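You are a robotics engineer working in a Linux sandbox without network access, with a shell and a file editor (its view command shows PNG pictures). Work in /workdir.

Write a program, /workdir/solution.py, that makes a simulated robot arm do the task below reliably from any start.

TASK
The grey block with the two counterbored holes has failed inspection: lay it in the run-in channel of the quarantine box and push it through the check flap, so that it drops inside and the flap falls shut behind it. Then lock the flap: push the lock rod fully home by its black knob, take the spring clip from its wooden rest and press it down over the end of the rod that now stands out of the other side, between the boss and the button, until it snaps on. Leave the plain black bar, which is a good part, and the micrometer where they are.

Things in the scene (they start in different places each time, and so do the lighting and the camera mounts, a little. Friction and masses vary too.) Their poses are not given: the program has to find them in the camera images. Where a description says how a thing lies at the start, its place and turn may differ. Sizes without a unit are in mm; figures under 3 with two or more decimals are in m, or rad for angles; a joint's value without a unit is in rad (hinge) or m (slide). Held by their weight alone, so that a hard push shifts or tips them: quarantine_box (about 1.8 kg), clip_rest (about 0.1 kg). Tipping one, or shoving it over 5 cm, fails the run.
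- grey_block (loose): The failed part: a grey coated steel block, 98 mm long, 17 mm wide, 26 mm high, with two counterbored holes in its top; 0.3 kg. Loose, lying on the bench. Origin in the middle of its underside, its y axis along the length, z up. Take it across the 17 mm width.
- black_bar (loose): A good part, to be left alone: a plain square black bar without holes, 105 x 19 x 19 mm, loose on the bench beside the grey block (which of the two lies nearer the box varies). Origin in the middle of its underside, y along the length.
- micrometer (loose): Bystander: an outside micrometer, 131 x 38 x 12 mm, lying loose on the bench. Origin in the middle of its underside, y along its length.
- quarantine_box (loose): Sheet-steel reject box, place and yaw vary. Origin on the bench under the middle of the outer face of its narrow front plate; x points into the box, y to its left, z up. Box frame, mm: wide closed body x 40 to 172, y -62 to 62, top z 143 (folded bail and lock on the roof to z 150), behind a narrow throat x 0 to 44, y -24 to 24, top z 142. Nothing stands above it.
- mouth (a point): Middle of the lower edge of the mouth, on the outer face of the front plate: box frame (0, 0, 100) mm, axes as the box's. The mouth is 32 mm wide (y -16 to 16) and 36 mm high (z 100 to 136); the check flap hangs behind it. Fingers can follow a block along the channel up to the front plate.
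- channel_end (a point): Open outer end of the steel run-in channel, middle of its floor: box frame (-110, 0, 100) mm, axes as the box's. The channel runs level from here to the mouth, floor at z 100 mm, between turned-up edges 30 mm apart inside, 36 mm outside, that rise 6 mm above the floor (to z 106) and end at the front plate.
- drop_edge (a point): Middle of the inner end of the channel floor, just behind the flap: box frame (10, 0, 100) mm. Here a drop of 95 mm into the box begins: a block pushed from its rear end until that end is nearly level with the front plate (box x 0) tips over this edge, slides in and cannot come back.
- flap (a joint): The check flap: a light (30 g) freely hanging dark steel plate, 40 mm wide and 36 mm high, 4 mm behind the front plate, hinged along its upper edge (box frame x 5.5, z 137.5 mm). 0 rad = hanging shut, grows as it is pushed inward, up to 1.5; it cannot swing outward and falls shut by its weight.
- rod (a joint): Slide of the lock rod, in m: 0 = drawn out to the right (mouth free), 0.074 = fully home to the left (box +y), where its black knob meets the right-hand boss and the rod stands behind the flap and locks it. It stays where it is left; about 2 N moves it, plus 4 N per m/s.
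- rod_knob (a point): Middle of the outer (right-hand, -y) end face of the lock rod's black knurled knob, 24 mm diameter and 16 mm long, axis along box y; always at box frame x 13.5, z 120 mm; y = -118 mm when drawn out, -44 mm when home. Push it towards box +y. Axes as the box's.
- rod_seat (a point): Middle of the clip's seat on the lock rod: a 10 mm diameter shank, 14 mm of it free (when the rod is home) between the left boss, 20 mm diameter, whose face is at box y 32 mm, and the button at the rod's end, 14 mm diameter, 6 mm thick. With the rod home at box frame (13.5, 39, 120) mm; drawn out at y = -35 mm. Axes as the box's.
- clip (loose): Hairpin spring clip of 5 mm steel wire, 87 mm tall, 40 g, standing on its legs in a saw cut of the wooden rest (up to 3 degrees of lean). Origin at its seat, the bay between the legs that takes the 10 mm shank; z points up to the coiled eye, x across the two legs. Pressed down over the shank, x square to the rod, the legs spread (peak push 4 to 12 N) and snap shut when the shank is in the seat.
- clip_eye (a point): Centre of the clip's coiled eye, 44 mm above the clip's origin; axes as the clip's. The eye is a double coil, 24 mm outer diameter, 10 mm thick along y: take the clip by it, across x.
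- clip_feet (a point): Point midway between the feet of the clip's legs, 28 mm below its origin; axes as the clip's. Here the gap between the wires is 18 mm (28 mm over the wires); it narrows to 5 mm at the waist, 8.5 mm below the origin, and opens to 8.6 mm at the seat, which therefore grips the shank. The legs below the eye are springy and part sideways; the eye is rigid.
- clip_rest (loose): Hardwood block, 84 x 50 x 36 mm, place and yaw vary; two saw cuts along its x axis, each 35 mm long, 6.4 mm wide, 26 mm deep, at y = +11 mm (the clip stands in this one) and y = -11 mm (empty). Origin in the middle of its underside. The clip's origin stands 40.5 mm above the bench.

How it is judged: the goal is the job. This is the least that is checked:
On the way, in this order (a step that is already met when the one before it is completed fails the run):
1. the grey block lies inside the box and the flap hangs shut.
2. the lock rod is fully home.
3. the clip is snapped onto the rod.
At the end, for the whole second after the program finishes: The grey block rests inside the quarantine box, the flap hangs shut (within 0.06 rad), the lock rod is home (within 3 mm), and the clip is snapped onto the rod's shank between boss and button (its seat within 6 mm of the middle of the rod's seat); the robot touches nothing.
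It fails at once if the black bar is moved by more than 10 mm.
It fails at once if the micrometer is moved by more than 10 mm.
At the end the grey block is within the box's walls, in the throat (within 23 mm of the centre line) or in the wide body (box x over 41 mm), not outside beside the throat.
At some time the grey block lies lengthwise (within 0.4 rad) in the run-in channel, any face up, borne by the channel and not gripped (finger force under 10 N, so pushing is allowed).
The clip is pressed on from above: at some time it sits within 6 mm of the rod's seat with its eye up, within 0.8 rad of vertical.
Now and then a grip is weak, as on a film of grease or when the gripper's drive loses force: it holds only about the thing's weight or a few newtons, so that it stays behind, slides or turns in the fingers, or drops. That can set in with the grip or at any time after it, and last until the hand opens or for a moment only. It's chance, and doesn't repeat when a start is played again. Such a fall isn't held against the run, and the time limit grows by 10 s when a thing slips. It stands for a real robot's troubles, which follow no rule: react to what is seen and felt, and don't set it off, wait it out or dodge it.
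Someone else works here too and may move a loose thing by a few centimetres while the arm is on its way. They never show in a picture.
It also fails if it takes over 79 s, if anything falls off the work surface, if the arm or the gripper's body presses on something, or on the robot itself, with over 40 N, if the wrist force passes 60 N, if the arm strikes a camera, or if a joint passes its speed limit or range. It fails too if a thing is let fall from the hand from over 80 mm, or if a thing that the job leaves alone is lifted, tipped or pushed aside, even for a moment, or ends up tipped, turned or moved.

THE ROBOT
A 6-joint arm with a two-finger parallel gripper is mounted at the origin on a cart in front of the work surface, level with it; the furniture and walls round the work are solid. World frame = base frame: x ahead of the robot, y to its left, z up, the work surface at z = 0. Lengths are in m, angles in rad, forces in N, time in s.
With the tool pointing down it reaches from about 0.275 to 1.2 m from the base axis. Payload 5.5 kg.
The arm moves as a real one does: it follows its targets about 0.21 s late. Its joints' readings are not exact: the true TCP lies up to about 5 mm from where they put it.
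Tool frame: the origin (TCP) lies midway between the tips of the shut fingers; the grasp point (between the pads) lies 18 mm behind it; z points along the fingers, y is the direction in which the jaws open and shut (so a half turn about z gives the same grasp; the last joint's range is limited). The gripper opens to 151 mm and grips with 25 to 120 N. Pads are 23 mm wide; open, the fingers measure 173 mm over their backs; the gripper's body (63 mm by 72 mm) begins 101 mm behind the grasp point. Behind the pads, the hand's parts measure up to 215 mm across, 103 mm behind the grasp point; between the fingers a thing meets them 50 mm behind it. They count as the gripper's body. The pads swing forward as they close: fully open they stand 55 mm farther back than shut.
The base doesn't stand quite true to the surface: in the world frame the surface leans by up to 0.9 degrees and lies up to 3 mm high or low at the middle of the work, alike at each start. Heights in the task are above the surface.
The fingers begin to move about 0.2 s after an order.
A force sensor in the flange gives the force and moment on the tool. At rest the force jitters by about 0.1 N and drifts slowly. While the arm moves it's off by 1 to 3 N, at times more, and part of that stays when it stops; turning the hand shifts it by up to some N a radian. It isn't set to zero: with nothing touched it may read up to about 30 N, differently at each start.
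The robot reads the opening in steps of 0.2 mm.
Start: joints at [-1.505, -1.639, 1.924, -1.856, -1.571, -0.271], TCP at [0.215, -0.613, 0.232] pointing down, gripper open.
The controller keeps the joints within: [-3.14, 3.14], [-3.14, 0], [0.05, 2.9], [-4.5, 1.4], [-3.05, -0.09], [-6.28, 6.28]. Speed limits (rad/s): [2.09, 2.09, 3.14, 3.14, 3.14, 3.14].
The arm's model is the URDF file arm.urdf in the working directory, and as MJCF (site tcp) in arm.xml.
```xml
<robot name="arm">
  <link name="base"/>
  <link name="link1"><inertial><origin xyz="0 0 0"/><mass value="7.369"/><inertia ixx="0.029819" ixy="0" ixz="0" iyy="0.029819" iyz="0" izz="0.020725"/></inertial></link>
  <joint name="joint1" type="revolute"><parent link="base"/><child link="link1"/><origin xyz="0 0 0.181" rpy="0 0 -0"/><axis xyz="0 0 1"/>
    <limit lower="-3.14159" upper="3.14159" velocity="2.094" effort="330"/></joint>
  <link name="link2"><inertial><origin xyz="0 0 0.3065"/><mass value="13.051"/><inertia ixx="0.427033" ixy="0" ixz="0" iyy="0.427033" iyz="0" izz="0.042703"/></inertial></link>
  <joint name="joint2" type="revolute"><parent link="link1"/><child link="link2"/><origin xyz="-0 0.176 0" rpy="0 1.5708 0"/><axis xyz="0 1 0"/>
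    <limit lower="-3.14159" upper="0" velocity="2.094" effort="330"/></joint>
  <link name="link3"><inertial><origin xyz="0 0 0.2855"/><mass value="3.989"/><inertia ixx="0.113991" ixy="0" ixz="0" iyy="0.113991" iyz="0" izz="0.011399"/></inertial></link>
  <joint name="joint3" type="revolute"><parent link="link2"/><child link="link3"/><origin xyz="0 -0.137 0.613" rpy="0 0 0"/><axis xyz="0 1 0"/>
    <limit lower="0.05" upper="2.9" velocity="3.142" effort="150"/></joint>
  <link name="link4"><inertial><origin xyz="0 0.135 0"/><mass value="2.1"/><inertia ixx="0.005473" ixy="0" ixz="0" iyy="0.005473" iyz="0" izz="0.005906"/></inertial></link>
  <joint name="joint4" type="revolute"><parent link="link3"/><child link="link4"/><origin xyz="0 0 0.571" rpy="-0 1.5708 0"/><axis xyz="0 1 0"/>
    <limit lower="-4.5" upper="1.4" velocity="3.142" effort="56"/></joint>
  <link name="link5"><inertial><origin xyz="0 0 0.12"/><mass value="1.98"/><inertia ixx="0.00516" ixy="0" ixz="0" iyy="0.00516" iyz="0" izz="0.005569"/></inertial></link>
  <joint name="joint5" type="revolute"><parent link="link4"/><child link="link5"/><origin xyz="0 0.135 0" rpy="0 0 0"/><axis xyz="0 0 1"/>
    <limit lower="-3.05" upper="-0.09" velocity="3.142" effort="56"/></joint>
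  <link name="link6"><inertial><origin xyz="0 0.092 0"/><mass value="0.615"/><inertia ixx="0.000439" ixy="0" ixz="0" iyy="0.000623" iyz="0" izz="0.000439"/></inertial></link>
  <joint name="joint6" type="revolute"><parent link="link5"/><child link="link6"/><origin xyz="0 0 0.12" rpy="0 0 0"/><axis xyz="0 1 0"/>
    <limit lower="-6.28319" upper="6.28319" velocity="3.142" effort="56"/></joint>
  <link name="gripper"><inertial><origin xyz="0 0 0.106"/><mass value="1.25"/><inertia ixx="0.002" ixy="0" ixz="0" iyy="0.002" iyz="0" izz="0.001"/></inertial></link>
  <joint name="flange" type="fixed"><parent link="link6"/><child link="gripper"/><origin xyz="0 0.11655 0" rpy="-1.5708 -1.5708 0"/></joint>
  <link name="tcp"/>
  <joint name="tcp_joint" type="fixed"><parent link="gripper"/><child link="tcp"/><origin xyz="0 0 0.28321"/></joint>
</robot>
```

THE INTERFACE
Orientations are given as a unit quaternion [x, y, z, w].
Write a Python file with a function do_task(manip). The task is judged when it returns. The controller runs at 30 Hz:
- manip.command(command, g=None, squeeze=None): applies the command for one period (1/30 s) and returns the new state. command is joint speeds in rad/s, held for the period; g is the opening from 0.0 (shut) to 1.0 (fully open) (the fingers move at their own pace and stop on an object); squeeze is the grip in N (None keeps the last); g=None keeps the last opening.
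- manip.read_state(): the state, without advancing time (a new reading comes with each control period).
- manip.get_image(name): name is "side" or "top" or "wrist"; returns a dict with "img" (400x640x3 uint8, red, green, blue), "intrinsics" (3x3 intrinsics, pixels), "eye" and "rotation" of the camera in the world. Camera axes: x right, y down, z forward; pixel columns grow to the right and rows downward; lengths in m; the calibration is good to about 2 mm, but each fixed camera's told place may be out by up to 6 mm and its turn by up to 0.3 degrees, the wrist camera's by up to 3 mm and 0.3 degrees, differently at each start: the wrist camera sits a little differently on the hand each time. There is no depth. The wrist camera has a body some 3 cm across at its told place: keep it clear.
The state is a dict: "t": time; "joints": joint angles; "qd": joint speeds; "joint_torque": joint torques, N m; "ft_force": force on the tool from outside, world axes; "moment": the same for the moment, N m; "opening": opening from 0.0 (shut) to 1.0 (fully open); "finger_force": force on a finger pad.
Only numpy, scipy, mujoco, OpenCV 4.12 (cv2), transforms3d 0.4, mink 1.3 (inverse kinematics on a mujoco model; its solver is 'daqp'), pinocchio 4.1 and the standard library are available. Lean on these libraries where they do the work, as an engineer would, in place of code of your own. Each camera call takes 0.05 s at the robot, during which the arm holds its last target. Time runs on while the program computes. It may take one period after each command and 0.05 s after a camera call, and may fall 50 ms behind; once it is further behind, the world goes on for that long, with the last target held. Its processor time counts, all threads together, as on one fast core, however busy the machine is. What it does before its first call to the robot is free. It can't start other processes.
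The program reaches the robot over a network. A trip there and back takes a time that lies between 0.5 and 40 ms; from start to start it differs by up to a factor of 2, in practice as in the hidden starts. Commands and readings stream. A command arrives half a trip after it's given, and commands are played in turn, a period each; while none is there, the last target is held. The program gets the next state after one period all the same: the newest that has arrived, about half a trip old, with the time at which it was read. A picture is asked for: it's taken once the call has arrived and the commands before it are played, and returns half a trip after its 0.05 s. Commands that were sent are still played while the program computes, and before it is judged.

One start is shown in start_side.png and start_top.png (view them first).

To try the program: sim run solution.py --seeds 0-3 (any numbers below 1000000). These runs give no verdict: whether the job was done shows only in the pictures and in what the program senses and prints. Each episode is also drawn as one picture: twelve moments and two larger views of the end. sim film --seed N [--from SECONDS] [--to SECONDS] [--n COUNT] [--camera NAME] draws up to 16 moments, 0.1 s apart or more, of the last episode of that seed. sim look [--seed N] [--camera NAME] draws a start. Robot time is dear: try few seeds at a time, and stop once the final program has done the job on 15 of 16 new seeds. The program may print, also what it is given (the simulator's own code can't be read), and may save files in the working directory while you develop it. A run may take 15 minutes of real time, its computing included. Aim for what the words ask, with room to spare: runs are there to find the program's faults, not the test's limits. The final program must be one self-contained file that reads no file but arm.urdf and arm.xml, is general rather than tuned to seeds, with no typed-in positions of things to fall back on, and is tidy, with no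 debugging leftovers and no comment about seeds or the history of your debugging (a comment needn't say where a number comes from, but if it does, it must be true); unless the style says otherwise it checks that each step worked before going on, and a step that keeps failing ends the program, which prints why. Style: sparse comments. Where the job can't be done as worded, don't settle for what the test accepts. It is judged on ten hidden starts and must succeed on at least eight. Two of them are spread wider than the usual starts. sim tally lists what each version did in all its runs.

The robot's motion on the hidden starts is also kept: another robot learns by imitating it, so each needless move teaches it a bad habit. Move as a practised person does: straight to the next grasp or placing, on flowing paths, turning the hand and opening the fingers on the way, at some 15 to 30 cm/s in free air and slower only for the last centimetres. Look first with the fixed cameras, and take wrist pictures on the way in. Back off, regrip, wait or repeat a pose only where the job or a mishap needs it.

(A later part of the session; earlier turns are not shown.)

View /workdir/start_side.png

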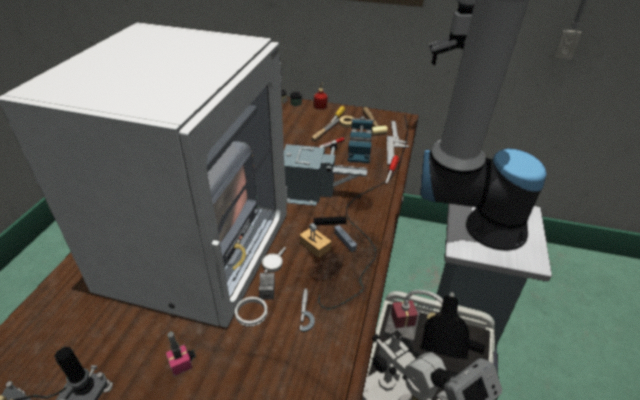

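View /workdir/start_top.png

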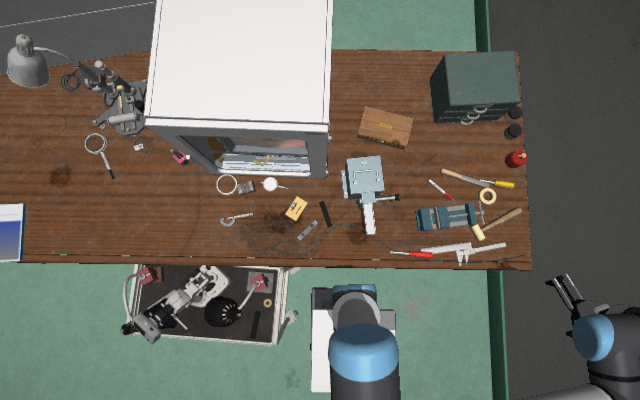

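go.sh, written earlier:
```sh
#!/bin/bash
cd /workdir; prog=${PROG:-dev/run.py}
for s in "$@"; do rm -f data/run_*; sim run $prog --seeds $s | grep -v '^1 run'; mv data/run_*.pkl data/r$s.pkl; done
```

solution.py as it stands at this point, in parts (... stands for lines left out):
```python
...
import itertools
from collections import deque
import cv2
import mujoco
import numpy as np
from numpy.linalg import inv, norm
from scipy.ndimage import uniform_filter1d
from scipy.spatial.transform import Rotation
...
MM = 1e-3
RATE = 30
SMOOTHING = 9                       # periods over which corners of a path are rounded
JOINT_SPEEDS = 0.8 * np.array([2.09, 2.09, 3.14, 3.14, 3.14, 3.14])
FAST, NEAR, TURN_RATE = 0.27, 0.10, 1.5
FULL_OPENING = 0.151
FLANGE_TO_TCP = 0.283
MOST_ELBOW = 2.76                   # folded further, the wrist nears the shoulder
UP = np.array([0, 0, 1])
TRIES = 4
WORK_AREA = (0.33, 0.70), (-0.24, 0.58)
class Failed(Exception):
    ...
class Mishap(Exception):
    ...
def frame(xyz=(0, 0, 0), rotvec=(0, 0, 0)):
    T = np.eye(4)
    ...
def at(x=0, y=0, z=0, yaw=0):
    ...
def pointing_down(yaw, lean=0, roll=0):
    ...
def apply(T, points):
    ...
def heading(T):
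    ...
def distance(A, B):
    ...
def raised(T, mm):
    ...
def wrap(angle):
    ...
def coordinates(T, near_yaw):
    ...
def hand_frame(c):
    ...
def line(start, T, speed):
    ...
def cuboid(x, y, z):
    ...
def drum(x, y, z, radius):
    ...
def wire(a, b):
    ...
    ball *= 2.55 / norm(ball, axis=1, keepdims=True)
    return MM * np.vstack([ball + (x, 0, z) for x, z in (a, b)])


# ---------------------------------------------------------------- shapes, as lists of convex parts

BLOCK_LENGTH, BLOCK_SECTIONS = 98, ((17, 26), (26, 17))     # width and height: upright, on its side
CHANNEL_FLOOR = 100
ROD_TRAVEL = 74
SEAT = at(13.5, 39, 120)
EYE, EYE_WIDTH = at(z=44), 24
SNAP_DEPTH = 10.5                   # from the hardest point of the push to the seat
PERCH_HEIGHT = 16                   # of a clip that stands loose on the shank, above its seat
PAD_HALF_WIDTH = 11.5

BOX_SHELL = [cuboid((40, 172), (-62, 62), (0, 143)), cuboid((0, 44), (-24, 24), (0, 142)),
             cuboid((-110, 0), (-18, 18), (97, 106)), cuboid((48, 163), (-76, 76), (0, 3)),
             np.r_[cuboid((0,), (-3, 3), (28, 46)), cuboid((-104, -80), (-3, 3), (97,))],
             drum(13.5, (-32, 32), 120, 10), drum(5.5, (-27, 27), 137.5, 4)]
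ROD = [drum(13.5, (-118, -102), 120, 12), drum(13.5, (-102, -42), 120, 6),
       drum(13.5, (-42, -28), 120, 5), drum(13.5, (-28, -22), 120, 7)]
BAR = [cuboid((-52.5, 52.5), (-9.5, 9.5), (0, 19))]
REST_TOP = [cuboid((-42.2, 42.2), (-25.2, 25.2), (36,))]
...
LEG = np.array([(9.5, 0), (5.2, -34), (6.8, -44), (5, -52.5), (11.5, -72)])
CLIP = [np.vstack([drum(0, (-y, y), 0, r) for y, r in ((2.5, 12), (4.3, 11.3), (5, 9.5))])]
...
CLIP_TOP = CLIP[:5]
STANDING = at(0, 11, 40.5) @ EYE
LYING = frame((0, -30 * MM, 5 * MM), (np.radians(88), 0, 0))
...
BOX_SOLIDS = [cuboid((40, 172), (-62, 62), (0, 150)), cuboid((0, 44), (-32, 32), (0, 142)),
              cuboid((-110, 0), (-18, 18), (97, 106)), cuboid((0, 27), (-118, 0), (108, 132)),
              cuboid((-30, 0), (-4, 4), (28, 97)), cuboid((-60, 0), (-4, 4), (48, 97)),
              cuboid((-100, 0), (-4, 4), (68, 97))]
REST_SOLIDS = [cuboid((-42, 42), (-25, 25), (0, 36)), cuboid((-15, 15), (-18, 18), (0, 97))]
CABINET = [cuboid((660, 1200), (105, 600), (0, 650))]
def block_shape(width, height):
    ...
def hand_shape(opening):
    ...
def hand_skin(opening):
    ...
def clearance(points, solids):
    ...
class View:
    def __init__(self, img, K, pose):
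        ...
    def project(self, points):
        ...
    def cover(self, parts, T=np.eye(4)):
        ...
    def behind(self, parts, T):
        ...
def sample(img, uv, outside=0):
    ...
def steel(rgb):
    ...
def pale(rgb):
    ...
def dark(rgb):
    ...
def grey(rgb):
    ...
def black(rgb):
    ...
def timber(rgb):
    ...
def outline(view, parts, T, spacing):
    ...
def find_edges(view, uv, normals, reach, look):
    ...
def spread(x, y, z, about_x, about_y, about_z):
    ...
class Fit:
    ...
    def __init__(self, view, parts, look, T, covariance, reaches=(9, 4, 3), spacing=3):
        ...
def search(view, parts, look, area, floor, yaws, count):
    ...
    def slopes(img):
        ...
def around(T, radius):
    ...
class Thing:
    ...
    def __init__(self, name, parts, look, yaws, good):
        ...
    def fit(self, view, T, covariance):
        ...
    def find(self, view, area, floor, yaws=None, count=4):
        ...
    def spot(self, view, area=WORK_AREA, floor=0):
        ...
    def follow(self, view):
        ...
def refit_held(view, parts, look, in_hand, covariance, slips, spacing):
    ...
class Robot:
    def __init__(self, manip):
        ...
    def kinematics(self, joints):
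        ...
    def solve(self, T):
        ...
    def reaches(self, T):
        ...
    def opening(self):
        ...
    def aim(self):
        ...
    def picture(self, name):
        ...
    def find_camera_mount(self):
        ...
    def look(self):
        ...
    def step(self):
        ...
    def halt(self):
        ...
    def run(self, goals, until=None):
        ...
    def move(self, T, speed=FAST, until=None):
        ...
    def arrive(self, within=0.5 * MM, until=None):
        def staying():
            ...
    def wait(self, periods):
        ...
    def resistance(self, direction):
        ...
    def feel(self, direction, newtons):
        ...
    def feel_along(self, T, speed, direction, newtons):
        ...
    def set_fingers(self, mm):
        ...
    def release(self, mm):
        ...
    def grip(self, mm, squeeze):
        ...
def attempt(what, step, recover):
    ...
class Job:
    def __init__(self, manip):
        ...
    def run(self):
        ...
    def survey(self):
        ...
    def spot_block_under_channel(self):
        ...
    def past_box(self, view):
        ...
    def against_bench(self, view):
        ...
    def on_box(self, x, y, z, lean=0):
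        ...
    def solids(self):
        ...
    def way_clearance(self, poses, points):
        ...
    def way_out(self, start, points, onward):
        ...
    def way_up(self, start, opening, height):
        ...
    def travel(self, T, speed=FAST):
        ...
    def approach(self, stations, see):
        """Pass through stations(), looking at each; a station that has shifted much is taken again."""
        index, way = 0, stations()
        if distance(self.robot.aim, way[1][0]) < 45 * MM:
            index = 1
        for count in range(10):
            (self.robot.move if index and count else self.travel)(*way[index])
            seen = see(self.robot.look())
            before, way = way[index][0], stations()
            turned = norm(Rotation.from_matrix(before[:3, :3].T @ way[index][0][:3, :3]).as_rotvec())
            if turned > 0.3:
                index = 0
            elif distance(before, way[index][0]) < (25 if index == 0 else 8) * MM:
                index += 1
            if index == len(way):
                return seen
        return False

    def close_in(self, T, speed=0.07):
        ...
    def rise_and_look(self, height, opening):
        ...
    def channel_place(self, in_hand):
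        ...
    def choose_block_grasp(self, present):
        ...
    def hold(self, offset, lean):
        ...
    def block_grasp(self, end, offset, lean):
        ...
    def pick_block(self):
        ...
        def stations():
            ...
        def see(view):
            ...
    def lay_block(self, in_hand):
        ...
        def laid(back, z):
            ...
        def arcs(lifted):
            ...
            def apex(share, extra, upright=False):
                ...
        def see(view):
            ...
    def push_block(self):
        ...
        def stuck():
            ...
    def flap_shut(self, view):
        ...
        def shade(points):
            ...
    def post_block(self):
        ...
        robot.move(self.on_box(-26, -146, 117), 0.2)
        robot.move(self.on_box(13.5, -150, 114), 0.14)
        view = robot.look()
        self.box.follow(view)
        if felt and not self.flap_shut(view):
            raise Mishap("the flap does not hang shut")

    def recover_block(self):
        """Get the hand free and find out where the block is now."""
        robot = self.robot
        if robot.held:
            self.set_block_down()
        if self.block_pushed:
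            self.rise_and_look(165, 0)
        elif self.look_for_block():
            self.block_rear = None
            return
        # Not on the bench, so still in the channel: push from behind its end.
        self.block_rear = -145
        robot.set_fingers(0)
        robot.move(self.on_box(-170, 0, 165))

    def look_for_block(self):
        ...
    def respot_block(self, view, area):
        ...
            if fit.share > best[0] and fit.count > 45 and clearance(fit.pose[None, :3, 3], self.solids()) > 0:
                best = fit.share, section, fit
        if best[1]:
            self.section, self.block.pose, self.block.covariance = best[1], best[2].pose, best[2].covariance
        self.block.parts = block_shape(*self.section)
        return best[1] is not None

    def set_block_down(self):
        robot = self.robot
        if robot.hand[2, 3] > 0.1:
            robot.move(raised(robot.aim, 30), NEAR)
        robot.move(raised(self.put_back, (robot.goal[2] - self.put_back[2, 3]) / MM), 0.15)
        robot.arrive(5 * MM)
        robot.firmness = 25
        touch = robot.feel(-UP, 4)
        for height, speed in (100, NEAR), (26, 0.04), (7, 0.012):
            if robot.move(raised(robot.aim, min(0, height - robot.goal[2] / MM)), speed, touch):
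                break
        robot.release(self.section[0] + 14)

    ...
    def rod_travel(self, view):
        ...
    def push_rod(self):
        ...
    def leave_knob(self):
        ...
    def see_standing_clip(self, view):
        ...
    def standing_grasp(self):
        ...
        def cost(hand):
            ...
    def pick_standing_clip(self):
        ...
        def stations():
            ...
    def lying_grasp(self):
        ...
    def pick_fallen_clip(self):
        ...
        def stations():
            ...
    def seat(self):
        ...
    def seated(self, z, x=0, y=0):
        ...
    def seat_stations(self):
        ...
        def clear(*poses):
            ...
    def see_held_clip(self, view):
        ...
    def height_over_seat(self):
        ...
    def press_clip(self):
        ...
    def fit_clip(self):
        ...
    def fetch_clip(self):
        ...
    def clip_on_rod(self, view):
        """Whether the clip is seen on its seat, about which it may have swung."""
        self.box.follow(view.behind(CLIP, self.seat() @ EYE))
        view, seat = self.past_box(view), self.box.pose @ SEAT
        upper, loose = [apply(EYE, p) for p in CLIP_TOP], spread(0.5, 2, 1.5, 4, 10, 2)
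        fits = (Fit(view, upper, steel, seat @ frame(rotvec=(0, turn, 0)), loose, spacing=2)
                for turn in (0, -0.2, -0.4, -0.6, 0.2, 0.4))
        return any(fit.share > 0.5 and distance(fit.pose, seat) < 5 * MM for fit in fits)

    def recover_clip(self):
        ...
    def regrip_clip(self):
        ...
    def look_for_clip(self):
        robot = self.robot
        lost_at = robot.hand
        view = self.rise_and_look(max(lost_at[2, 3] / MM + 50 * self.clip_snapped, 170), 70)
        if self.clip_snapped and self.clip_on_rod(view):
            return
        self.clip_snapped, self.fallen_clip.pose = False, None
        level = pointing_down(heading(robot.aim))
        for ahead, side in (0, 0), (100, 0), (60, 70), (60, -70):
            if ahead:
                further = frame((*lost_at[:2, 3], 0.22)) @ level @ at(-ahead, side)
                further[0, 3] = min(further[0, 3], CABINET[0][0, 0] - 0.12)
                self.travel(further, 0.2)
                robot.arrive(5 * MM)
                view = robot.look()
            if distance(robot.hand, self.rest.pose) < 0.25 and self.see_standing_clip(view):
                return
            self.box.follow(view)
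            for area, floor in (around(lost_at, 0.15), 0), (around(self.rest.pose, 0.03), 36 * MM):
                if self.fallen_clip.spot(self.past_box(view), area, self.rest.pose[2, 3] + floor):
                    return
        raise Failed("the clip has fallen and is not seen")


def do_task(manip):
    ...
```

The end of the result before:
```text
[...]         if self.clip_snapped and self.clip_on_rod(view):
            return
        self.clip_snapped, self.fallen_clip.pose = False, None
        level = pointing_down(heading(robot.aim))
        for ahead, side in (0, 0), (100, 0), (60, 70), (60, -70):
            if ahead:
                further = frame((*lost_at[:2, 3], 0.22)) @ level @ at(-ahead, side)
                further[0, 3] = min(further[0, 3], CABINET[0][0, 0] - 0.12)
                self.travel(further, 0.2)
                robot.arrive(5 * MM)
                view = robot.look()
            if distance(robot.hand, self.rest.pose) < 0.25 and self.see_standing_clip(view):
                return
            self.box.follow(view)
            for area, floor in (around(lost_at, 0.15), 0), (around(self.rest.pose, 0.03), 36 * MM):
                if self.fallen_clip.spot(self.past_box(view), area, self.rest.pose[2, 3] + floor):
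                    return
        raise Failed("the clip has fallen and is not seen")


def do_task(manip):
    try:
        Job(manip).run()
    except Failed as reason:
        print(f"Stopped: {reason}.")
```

```bash
cd /workdir && cat dev/go.sh dev/slip.py dev/run.py dev/ends.py; sim tally | tail -40; cp solution.py dev/v_before_ctx.py
```

```text
#!/bin/bash
cd /workdir; prog=${PROG:-dev/run.py}
for s in "$@"; do rm -f data/run_*; sim run $prog --seeds $s | grep -v '^1 run'; mv data/run_*.pkl data/r$s.pkl; done
import sys,numpy as np,importlib.util
spec=importlib.util.spec_from_file_location('devrun','/workdir/dev/run.py');R=importlib.util.module_from_spec(spec);spec.loader.exec_module(R)
MODE=open('/workdir/dev/mode').read().split()
def hook(S,rec):
    J={};init=S.Job.__init__
    def i2(self,m): J['j']=self;init(self,m)
    S.Job.__init__=i2
    cmd=rec.command;st=dict(left=0,done=False,g=None)
    what,when,val=MODE[0],MODE[1],float(MODE[2]);w=17 if what=='block' else 24
    def command(c,g=None,squeeze=None):
        r=J['j'].robot;j=J['j'];z=r.hand[2,3]*1e3
        mine=r.held and abs(r.held*1e3-w)<1
        if mine and not st['done']:
            if when=='stay' or when=='z' and z>val or when=='near' and np.linalg.norm((np.linalg.inv(j.box.pose)@r.hand)[:2,3]-(-.06,0))<val*1e-3 and z>100 \
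               or when=='press' and j.clip_in_hand is not None and S.distance(r.hand,j.seated(0))<.045:
                st.update(done=True,left=24 if when=='stay' else 10**6 if when=='press' else 8);print('harness slip at',round(rec.t,1))
        if st['left']>0:
            st['left']-=1
            if when=='press':
                if g*151>w: st['left']=0
                else: g=val/151
            else: g=max(g,(w+4)/151)
        return cmd(c,g=g,squeeze=squeeze)
    rec.command=command
def do_task(m): R.do_task(m,hook)
import sys,pickle,time,traceback,importlib.util,numpy as np
spec=importlib.util.spec_from_file_location('solution','/workdir/solution.py');S=importlib.util.module_from_spec(spec);spec.loader.exec_module(S)
LOG=dict(steps=[],pics=[],fits=[],marks=[])
class Rec:
    def __init__(s,m): s.m=m;s.t=0
    def read_state(s): return s.m.read_state()
    def command(s,c,g=None,squeeze=None):
        st=s.m.command(c,g=g,squeeze=squeeze);s.t=st['t'];LOG['steps'].append((np.array(c),g,st));return st
    def get_image(s,n):
        d=s.m.get_image(n);LOG['pics'].append((n,s.t,d));return d
_init=S.Fit.__init__
def init(self,view,parts,look,T,*a,**k):
    _init(self,view,parts,look,T,*a,**k)
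    i=[j for j,p in enumerate(LOG['pics']) if p[2]['img'] is view.img][0]
    LOG['fits'].append(dict(i=i,cam=view.pose.copy(),hand=view.hand,hid=np.packbits(view.hidden),parts=parts,look=look.__name__,T0=T,T=self.pose,share=self.share,count=self.count,cov=self.covariance))
S.Fit.__init__=init
def do_task(m,hook=None):
    r=Rec(m)
    if hook: hook(S,r)
    try:
        S.do_task(r);r.get_image('wrist');r.get_image('side')
    except Exception: traceback.print_exc(file=sys.stdout,limit=-3)
    finally: pickle.dump(LOG,open('/workdir/data/run_%d.pkl'%time.time_ns(),'wb'))
import sys,os; sys.path.insert(0,'/workdir'); os.chdir('/workdir')
from util import *
import solution as S
o=[]
for sd in sys.argv[1:]:
    L=load('data/r%s.pkl'%sd);w=[p for p in L['pics'] if p[0]=='wrist']
    fl=[f for f in L['fits'] if f['hand'] is not None and len(f['parts'])==11 and (np.linalg.inv(f['T'])@f['hand'])[1,3]<-.1 and (np.linalg.inv(f['T'])@f['hand'])[2,3]<.13]
    a=L['pics'][fl[-1]['i']][2]['img'][160:320,410:610] if fl else np.zeros((160,200,3),'u1')
    rod=[(np.linalg.inv(f['T0'])@f['T'])[1,3]*1e3 for f in L['fits'] if len(f['parts'])==2 and f['look']=='steel']
    f=L['fits'][-1];d=np.linalg.inv(f['T0'])@f['T'];print(sd,'rod',np.round(rod,1),'clip',(d[:3,3]*1e3).round(1),np.degrees(Rot.from_matrix(d[:3,:3]).as_rotvec()).round(1),'%.2f %d'%(f['share'],f['count']))
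    im=cv2.resize(np.hstack([a,w[-1][2]['img'][70:230,210:410]]),None,fx=1.6,fy=1.6,interpolation=cv2.INTER_CUBIC);cv2.putText(im,sd,(3,18),0,.6,(255,255,0),2);o.append(im)
save('pics/c.png',grid(o,3))
version 1, dev/cap.py: 2 runs, on seeds 0-1; peak wrist force 0 N, highest fall 0 mm, largest shift of a thing to be left alone 0 mm
version 2, dev/cap.py: 36 runs, on seeds 0-35; peak wrist force 0 N, highest fall 0 mm, largest shift of a thing to be left alone 0 mm
version 3, dev/explore.py: 1 runs, on seeds 0; peak wrist force 2 N, highest fall 0 mm, largest shift of a thing to be left alone 0 mm
version 4, dev/cal.py: 1 runs, on seeds 0; peak wrist force 3 N, highest fall 0 mm, largest shift of a thing to be left alone 0 mm
version 5, dev/run.py: 10 runs, on seeds 0-1,3,8,11,21; peak wrist force 58 N, highest fall 35 mm, largest shift of a thing to be left alone 0 mm
version 6, dev/run.py: 7 runs, on seeds 2,8,11,16,21,26,35; peak wrist force 34 N, highest fall 27 mm, largest shift of a thing to be left alone 0 mm
version 7, dev/slip.py: 5 runs, on seeds 4-7,9; peak wrist force 13 N, highest fall 55 mm, largest shift of a thing to be left alone 1 mm
The program as it stands hasn't run.
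```

```bash
cd /workdir && python3 - <<'E'
s=open('solution.py').read()
def rep(a,b):
    global s
    assert s.count(a)==1,a
    s=s.replace(a,b)
rep("TRIES = 4","TRIES = 6")
rep("CHANNEL_FLOOR = 100\n","CHANNEL_FLOOR, CHANNEL_EDGE = 100, 106\n")
rep('''        index, way = 0, stations()
        if distance(self.robot.aim, way[1][0]) < 45 * MM:
            index = 1
''','''        way = stations()
        gaps = [distance(self.robot.aim, T) for T, _ in way[:-1]]
        index = np.argmin(gaps) if min(gaps) < 45 * MM else 0
''')
a=s.index("    def recover_block(self):");b=s.index("    def set_block_down(self):")
s=s[:a]+'''    def over_channel(self, T):
        x, y, z = (inv(self.box.pose) @ T)[:3, 3] / MM
        return -115 < x < 0 and abs(y) < 18 and z > CHANNEL_FLOOR

    def recover_block(self):
        """Get the hand free and find out where the block is now."""
        robot = self.robot
        if robot.held:
            self.set_block_down()
        lost_at = robot.hand
        dropped_in = self.block_rear is None and self.over_channel(lost_at)
        view = self.rise_and_look(np.clip(lost_at[2, 3] / MM + 25, 75, 200), 0 if self.block_pushed else 45)
        if not self.block_pushed:
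            if self.respot_block(view, around(lost_at, 0.08)) or not dropped_in and self.search_for_block():
                self.block_rear = None
                return
        # Seen nowhere else, so it is in the channel: push from behind its end.
        self.block_rear = -140
        robot.set_fingers(0)
        self.travel(self.on_box(-165, 0, 150))

    def search_for_block(self):
        robot = self.robot
        for T in self.way_up(robot.aim, 45, 200):
            robot.move(T)
        robot.set_fingers(FULL_OPENING / MM)
        for y in (70, -70):
            self.travel(self.on_box(-70, y, 230))
            robot.arrive(5 * MM)
            if self.respot_block(robot.look(), around(robot.hand, 0.2)):
                return True
        return self.block.spot(self.past_box(robot.picture("top"))) or self.spot_block_under_channel()

    def respot_block(self, view, area):
        """Search a wrist picture for the block, which may have fallen on its side or across the channel."""
        self.box.follow(view)
        view, bench = self.past_box(view), self.box.pose[2, 3]
        places = (area, bench), (around(self.box.pose @ at(-55), 0.06), bench + CHANNEL_EDGE * MM)
        best = self.block.good, None, None
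        for section, (region, floor) in itertools.product(BLOCK_SECTIONS, places):
            self.block.parts = block_shape(*section)
            fit = self.block.find(view, region, floor)
            borne = floor == bench or self.over_channel(fit.pose)
            if fit.share > best[0] and fit.count > 45 and borne and clearance(
                    raised(fit.pose, 8)[None, :3, 3], self.solids()) > 0:
                best = fit.share, section, fit
        if best[1]:
            self.section, self.block.pose, self.block.covariance = best[1], best[2].pose, best[2].covariance
        self.block.parts = block_shape(*self.section)
        return best[1] is not None

'''+s[b:]
rep('''        """Whether the clip is seen on its seat, about which it may have swung."""''','''        """Whether the clip is seen on its seat, where it may have swung or tipped."""''')
rep('''        fits = (Fit(view, upper, steel, seat @ frame(rotvec=(0, turn, 0)), loose, spacing=2)
                for turn in (0, -0.2, -0.4, -0.6, 0.2, 0.4))
''','''        fits = (Fit(view, upper, steel, seat @ frame(rotvec=(tip, swing, 0)), loose, spacing=2)
                for tip in (0, 0.25, -0.25, 0.5, -0.5) for swing in (0, -0.2, -0.4, -0.6, 0.2, 0.4))
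''')
rep('raise Failed("the clip has fallen and is not seen")','raise Failed("the clip is seen neither on the rod, nor in its rest, nor on the bench")')
open('solution.py','w').write(s)
E
cat dev/util.py | head -30; cd dev; python3 - <<'E'
import sys,os; sys.path.insert(0,'/workdir'); os.chdir('/workdir');sys.path.insert(0,'dev')
from util import *
import solution as S, time
for sd in (9,21):
    L=load('data/r%d.pkl'%sd)
    fs=[f for f in L['fits'] if len(f['parts'])==5 and f['look']=='steel' and f['parts'][0][:,2].mean()>.03]
    print(sd,len(fs),sorted({f['i'] for f in fs}),len(L['pics']))
    for i in sorted({f['i'] for f in fs}):
        f=[f for f in fs if f['i']==i][0]
        d=L['pics'][i][2];v=S.View(d['img'],d['intrinsics'],f['cam']);v.hand=f['hand'];v.hidden=np.unpackbits(f['hid']).reshape(400,640)
        seat=f['T0'];t=time.process_time()
        for tip in (0,.25,-.25,.5,-.5):
            o=[]
            for sw in (0,-.2,-.4,-.6,.2,.4):
                F=S.Fit(v,f['parts'],S.steel,seat@S.frame(rotvec=(tip,sw,0)),S.spread(.5,2,1.5,4,10,2),spacing=2)
                o.append('%.2f/%d/%.1f'%(F.share,F.count,S.distance(F.pose,seat)*1e3))
            print(i,tip,*o)
        print(time.process_time()-t)
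E
```

```text
import numpy as np, cv2, pickle
from scipy.spatial.transform import Rotation as Rot
def load(f): return pickle.load(open(f,'rb'))
def ortho(d,z=0.0,xr=(0.2,0.9),yr=(-0.4,0.7),res=0.002):
    xs=np.arange(xr[1],xr[0],-res); ys=np.arange(yr[1],yr[0],-res)
    X,Y=np.meshgrid(xs,ys,indexing='ij')
    P=np.stack([X,Y,np.full_like(X,z)],-1)
    R=Rot.from_quat(d['rotation']).as_matrix()
    p=(P-d['eye'])@R@np.array(d['intrinsics']).T
    return cv2.remap(d['img'],(p[...,0]/p[...,2]).astype('f4'),(p[...,1]/p[...,2]).astype('f4'),cv2.INTER_CUBIC)
def save(f,im): cv2.imwrite(f,im[...,::-1])
def grid(ims,n):
    while len(ims)%n: ims=ims+[ims[0]*0]
    return np.vstack([np.hstack(ims[i:i+n]) for i in range(0,len(ims),n)])
9 12 [23, 24] 30
23 0 0.35/33/1.7 0.13/34/1.1 0.11/57/3.0 0.11/41/1.2 0.37/37/0.8 0.27/40/0.5
23 0.25 0.31/35/0.6 0.15/29/0.6 0.12/36/0.6 0.12/36/3.6 0.37/34/0.6 0.23/22/1.5
23 -0.25 0.17/65/0.2 0.17/66/0.3 0.15/67/0.6 0.06/58/1.3 0.24/47/0.4 0.24/46/0.6
23 0.5 0.68/18/0.9 0.73/18/1.4 0.41/28/0.3 0.32/34/0.8 0.00/0/0.0 0.00/0/0.0
23 -0.5 0.12/88/0.5 0.13/90/0.2 0.13/89/0.5 0.11/87/1.1 0.21/64/0.3 0.22/61/0.4
0.05641768300000016
24 0 0.33/29/0.9 0.14/31/0.9 0.10/44/0.7 0.07/52/1.1 0.38/28/0.8 0.15/29/0.6
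24 0.25 0.25/32/0.6 0.18/30/0.7 0.14/40/0.9 0.09/43/3.1 0.39/29/0.3 0.30/26/1.4
24 -0.25 0.20/56/0.3 0.17/59/0.2 0.21/58/0.3 0.15/61/1.4 0.22/47/0.6 0.24/50/0.8
24 0.5 0.62/12/0.7 0.72/21/1.1 0.31/12/0.4 0.18/29/1.1 0.00/0/0.0 0.00/0/0.0
24 -0.5 0.15/75/0.7 0.16/73/0.4 0.14/77/0.3 0.12/76/1.0 0.20/66/0.6 0.17/65/0.7
0.05307119100000013
21 1 [18] 21
18 0 0.00/0/0.0 0.81/28/0.3 0.82/29/0.2 0.56/32/1.5 0.00/0/0.0 0.00/0/0.0
18 0.25 0.38/12/0.1 0.33/20/0.5 0.72/28/1.1 0.08/45/2.4 0.00/0/0.0 0.00/0/0.0
18 -0.25 0.00/0/0.0 0.41/30/1.9 0.51/35/0.7 0.45/36/0.8 0.00/0/0.0 0.00/0/0.0
18 0.5 0.00/0/0.0 0.00/0/0.0 0.00/0/0.0 0.00/32/0.2 0.00/0/0.0 0.00/0/0.0
18 -0.5 0.00/0/0.0 0.42/27/1.9 0.37/26/1.1 0.29/52/0.8 0.00/0/0.0 0.00/0/0.0
0.033061554999999965
```

```bash
cd /workdir && sed -i 's/return any(fit.share > 0.5 and distance(fit.pose, seat) < 5 \* MM for fit in fits)/return any(fit.share > 0.5 and fit.count >= 15 and distance(fit.pose, seat) < 5 * MM for fit in fits)/' solution.py
echo "clip press 23.95" > dev/mode; PROG=dev/slip.py dev/go.sh 10; echo "clip stay 0" > dev/mode; PROG=dev/slip.py dev/go.sh 12;  echo "block near 18" > dev/mode; PROG=dev/slip.py dev/go.sh 13
```

```text
seed 10: ran (31.07 s, 0.57 s of it while the program computed)
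  peaks (forces smoothed over 0.04 s; joint_speed as a share of its limit): {'wrist_N': 11.01, 'joint_speed': 0.46}
  printed:
    harness slip at 23.3
    Fitting the clip: it did not snap on
    Done: the block is in the box, the rod is home and the clip is on.
seed 10 drawn, picture: /workdir/pics/film_63_10.png
seed 12: ran (33.16 s, 0.72 s of it while the program computed)
  peaks (forces smoothed over 0.04 s; joint_speed as a share of its limit): {'wrist_N': 11.85, 'joint_speed': 0.38}
  printed:
    harness slip at 20.7
    Fitting the clip: it slipped out of the fingers
    Done: the block is in the box, the rod is home and the clip is on.
seed 12 drawn, picture: /workdir/pics/film_64_12.png
seed 13: ran (26.94 s, 0.54 s of it while the program computed)
  peaks (forces smoothed over 0.04 s; joint_speed as a share of its limit): {'wrist_N': 9.53, 'joint_speed': 0.36}; upsets: ['grey_block was moved 32 mm at 3.7 s']
  printed:
    harness slip at 8.8
    Fitting the clip: it is not seen on the rod
    Done: the block is in the box, the rod is home and the clip is on.
seed 13 drawn, picture: /workdir/pics/film_65_13.png
```

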